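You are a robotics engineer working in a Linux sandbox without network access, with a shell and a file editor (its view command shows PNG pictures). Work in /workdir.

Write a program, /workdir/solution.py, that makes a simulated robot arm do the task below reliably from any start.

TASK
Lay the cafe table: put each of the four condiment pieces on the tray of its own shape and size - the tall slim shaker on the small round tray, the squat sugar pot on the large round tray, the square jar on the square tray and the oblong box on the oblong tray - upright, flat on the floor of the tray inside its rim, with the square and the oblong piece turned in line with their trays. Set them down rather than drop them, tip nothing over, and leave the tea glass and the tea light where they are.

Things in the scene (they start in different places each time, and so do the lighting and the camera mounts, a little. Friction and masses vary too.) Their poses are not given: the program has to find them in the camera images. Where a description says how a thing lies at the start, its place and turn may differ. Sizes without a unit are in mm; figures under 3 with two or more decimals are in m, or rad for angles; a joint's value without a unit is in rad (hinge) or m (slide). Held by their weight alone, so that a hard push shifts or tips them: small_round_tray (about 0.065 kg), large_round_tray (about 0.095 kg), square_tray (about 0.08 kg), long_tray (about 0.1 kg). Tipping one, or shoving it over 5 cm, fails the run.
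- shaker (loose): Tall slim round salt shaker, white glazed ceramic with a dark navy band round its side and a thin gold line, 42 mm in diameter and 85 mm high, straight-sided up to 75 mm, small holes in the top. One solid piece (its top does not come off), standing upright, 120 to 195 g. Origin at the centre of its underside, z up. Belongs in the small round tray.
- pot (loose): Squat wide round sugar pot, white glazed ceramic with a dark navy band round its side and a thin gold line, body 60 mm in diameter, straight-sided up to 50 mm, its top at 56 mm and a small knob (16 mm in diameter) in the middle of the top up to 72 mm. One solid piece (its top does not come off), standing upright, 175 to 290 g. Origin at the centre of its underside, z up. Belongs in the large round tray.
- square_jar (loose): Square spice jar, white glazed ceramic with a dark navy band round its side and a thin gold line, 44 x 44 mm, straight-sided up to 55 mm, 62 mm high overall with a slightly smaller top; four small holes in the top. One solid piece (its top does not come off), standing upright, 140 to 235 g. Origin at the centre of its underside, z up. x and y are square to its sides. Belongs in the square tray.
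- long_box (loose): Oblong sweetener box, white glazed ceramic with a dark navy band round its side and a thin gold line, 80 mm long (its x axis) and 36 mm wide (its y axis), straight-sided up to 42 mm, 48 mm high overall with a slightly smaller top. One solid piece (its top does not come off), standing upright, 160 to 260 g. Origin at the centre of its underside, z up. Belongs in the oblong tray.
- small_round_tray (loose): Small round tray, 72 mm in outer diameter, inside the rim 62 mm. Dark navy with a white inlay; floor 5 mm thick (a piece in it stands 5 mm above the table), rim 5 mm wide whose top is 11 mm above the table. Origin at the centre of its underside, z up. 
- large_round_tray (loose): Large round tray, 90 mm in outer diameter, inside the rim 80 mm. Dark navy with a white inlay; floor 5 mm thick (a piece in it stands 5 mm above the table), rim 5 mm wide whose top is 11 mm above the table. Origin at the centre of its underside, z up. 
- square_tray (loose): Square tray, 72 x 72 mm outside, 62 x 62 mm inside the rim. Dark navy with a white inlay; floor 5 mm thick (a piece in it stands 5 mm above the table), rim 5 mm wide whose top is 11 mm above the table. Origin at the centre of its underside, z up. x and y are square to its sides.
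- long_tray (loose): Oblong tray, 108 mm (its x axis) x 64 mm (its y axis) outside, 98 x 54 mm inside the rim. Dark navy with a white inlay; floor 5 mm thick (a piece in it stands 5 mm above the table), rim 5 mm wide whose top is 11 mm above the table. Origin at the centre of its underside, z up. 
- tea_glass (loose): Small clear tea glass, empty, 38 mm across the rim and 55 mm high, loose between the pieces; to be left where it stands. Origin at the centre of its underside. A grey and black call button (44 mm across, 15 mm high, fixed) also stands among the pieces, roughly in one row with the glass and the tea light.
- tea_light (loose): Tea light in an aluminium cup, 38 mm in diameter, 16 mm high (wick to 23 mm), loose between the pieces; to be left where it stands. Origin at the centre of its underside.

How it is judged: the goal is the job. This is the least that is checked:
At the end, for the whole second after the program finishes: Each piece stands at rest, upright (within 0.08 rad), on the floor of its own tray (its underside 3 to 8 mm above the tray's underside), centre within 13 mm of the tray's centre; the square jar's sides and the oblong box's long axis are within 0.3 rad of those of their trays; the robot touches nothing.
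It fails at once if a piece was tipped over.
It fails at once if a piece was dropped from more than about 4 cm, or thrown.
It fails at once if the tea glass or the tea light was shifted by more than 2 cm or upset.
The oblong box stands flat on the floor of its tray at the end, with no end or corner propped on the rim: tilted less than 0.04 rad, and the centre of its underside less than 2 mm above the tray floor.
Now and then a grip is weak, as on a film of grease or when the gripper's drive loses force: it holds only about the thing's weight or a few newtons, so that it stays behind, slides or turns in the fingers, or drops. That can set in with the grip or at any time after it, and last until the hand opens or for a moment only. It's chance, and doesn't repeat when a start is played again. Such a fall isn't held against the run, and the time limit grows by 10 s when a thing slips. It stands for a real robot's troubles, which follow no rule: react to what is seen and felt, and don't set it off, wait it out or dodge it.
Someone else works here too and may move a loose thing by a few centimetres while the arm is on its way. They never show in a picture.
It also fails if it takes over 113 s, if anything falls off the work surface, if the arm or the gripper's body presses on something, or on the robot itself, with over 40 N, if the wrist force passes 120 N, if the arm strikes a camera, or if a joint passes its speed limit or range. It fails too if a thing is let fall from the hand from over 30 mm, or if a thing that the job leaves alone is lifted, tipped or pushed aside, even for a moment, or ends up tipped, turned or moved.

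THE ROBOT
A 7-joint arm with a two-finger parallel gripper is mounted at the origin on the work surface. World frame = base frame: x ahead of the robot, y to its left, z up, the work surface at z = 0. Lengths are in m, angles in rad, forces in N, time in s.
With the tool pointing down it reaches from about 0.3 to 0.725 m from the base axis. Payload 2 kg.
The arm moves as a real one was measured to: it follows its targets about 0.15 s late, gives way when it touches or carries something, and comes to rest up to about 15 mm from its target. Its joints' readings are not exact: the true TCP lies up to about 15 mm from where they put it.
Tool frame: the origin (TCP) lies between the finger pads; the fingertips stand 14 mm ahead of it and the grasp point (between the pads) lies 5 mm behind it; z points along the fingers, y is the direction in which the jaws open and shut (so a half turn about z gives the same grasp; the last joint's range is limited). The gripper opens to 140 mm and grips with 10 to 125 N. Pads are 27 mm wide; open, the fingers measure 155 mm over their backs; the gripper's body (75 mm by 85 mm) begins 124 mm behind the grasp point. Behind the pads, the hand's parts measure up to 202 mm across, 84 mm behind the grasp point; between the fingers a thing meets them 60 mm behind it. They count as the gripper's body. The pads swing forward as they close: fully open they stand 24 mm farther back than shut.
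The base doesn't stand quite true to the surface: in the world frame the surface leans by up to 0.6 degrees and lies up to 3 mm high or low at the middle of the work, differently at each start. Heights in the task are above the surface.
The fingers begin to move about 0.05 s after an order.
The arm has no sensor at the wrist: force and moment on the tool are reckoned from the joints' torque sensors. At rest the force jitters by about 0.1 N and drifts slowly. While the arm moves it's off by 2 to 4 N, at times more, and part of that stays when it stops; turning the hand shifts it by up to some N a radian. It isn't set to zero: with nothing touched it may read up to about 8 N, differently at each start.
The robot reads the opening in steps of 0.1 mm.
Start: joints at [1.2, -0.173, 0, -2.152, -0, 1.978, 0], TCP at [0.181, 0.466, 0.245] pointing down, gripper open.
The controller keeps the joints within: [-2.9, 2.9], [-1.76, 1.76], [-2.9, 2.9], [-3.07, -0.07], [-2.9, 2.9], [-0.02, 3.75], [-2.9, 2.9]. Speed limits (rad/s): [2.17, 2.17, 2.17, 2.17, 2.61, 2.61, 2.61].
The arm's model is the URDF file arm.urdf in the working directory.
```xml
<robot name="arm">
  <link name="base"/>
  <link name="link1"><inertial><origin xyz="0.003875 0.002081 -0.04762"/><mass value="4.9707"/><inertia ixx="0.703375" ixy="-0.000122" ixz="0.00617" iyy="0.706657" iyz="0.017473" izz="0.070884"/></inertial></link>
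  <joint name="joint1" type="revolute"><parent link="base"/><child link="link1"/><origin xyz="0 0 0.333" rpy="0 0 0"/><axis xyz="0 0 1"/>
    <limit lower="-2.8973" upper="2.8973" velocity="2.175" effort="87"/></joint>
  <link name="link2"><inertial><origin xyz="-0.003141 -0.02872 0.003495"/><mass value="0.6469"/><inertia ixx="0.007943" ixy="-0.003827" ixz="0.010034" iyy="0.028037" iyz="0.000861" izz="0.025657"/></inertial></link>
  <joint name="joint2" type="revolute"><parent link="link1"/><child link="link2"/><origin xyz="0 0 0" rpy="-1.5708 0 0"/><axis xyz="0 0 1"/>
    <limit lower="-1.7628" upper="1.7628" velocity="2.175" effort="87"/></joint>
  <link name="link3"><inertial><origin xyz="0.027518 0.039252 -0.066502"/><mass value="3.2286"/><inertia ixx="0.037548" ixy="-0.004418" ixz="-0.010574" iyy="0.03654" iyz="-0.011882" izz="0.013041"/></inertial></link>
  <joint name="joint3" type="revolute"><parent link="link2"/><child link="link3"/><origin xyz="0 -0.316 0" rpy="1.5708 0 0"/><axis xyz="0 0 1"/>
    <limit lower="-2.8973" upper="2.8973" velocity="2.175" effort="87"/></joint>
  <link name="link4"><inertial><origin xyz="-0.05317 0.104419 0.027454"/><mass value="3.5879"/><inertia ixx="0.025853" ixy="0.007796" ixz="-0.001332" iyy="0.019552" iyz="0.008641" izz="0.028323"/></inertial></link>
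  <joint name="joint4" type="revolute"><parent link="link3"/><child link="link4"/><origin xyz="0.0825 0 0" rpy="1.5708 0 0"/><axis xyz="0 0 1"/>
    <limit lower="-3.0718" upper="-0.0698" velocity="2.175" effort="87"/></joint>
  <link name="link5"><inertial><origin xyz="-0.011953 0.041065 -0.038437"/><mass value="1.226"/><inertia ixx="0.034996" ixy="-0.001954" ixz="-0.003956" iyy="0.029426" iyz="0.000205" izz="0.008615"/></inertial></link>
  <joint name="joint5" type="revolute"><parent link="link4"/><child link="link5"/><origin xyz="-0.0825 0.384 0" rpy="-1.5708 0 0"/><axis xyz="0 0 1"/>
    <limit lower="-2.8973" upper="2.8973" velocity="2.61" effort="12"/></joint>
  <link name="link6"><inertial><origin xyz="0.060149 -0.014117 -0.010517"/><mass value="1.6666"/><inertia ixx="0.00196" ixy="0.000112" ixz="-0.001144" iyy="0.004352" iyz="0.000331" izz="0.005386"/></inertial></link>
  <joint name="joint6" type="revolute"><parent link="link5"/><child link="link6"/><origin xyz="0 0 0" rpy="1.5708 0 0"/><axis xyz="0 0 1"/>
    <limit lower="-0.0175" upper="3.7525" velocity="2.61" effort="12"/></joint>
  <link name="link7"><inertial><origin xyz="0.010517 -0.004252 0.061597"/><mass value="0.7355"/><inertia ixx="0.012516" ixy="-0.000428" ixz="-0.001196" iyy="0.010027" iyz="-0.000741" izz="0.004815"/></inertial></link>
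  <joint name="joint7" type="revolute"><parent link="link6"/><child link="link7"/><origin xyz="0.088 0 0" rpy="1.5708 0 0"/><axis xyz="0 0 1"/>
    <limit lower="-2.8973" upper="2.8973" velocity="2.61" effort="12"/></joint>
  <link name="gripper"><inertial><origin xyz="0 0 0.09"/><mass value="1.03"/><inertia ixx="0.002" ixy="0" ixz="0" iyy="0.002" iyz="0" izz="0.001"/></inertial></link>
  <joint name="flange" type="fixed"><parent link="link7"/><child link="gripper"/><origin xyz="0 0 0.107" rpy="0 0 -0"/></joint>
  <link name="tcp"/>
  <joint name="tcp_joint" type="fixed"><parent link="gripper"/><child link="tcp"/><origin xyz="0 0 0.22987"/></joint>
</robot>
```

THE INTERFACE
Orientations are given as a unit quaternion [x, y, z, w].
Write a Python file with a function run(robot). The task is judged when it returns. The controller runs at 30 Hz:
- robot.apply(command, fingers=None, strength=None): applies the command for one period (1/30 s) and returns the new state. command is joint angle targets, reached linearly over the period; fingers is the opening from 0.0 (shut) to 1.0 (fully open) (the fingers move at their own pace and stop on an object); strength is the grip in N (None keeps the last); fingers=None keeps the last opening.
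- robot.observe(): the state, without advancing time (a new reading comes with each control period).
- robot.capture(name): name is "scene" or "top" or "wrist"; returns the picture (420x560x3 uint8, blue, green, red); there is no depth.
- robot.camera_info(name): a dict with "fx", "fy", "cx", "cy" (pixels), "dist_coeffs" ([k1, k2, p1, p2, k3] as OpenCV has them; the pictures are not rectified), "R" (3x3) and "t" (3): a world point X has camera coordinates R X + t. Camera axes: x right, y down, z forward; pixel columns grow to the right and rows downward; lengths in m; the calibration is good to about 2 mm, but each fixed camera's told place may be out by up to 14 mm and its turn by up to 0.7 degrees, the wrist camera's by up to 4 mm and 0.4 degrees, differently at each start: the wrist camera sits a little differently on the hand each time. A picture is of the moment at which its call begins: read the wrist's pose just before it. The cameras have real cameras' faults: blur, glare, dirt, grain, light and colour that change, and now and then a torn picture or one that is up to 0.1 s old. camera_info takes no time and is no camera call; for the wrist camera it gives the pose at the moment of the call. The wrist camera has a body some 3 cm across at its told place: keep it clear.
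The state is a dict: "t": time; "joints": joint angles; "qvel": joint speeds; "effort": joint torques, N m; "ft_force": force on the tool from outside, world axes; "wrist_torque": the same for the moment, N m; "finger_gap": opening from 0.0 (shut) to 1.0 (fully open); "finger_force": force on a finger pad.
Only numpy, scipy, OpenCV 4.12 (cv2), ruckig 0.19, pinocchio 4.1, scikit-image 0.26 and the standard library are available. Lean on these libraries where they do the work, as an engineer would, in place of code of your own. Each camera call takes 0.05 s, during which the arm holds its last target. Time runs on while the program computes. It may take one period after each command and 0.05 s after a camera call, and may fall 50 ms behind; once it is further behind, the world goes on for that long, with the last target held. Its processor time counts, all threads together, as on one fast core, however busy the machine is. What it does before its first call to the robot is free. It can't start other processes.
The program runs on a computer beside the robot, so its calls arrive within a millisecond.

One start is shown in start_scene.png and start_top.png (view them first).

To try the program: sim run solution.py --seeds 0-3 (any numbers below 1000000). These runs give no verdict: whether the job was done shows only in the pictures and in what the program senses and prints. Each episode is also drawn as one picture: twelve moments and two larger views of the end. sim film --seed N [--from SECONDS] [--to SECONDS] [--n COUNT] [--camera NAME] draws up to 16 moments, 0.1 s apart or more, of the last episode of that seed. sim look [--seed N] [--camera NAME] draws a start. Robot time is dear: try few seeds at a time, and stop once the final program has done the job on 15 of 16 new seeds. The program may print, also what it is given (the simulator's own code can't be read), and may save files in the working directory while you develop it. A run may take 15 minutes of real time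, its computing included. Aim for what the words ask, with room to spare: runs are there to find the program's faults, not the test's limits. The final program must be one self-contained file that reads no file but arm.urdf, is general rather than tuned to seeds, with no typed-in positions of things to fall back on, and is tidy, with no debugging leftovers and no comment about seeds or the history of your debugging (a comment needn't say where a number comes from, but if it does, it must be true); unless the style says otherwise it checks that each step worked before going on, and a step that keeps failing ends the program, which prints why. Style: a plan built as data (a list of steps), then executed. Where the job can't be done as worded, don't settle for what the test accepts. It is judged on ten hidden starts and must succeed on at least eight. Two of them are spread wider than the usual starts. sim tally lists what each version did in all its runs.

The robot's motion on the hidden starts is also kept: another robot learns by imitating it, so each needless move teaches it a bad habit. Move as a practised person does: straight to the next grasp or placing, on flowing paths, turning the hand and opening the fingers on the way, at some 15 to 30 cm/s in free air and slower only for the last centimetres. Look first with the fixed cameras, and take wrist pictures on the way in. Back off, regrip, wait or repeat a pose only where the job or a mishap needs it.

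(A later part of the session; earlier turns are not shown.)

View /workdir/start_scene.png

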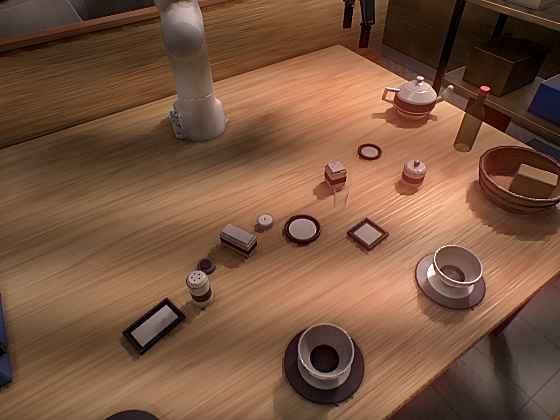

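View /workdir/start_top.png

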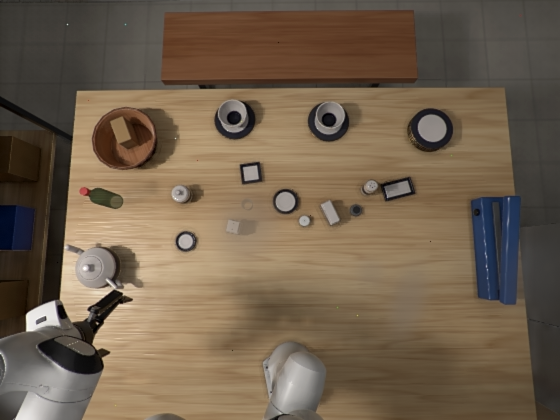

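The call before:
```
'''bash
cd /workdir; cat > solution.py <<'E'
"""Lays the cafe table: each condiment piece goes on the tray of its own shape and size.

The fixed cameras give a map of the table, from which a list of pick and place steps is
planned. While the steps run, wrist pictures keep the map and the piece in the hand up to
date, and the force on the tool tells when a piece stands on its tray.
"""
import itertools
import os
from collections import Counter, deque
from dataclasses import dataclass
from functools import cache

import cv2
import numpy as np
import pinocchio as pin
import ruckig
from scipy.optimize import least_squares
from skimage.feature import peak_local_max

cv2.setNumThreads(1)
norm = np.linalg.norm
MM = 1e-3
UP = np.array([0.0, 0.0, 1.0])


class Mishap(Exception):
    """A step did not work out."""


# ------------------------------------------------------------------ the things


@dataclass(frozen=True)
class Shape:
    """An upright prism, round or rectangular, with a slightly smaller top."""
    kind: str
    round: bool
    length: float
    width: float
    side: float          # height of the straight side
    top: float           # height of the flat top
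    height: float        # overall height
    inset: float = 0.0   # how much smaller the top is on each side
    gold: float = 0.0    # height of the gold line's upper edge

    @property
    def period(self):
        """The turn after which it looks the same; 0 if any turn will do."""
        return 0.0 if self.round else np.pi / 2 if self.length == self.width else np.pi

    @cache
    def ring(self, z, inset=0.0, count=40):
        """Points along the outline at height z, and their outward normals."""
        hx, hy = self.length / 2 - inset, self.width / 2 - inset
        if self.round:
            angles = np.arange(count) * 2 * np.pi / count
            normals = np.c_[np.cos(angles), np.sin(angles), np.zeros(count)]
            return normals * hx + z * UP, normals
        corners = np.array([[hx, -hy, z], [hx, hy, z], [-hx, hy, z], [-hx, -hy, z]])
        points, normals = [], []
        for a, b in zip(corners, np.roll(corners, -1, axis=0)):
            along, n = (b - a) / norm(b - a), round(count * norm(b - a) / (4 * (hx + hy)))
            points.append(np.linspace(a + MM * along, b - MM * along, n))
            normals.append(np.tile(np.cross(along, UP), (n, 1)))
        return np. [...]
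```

View /workdir/pics/a.png

```text
0 3.6 0.08 11 [('long_box', np.float64(0.15)), ('shaker', np.float64(0.01)), ('pot', np.float64(0.01)), ('square_jar', np.float64(0.2))]
1 3.21 0.07 11 [('long_box', np.float64(0.18)), ('shaker', np.float64(0.01)), ('square_jar', np.float64(0.16)), ('pot', np.float64(0.0))]
2 1.49 0.04 11 [('shaker', np.float64(0.01)), ('pot', np.float64(0.3)), ('square_jar', np.float64(0.07)), ('long_box', np.float64(0.53))]
3 2.03 0.03 11 [('square_jar', np.float64(0.09)), ('shaker', np.float64(0.0)), ('long_box', np.float64(0.3)), ('pot', np.float64(0.01))]
4 2.46 0.08 11 [('long_box', np.float64(0.18)), ('pot', np.float64(0.02)), ('shaker', np.float64(0.01)), ('square_jar', np.float64(0.05))]
5 2.51 0.06 11 [('long_box', np.float64(0.52)), ('pot', np.float64(0.01)), ('shaker', np.float64(0.01)), ('square_jar', np.float64(0.16))]
6 1.55 0.04 11 [('square_jar', np.float64(0.17)), ('pot', np.float64(0.09)), ('shaker', np.float64(0.0)), ('long_box', np.float64(0.27))]
7 1.46 0.03 11 [('long_box', np.float64(0.46)), ('square_jar', np.float64(0.21)), ('shaker', np.float64(0.0)), ('pot', np.float64(0.02))]
8 1.78 0.08 11 [('pot', np.float64(0.01)), ('square_jar', np.float64(0.13)), ('shaker', np.float64(0.01)), ('long_box', np.float64(0.39))]
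9 2.6 0.07 11 [('long_box', np.float64(0.32)), ('pot', np.float64(0.05)), ('shaker', np.float64(0.0)), ('square_jar', np.float64(0.18))]
10 2.46 0.07 11 [('square_jar', np.float64(0.13)), ('pot', np.float64(0.02)), ('long_box', np.float64(0.29)), ('shaker', np.float64(0.01))]
11 2.56 0.05 11 [('pot', np.float64(0.02)), ('square_jar', np.float64(0.15)), ('shaker', np.float64(0.0)), ('long_box', np.float64(0.37))]
12 1.56 0.06 11 [('square_jar', np.float64(0.14)), ('shaker', np.float64(0.02)), ('pot', np.float64(0.16)), ('long_box', np.float64(0.82))]
13 1.67 0.03 11 [('long_box', np.float64(0.22)), ('square_jar', np.float64(0.18)), ('pot', np.float64(0.0)), ('shaker', np.float64(0.0))]
14 1.72 0.03 11 [('square_jar', np.float64(0.35)), ('shaker', np.float64(0.01)), ('long_box', np.float64(0.37)), ('pot', np.float64(0.01))]
15 2.0 0.07 11 [('pot', np.float64(0.02)), ('square_jar', np.float64(0.12)), ('shaker', np.float64(0.0)), ('long_box', np.float64(0.91))]
```

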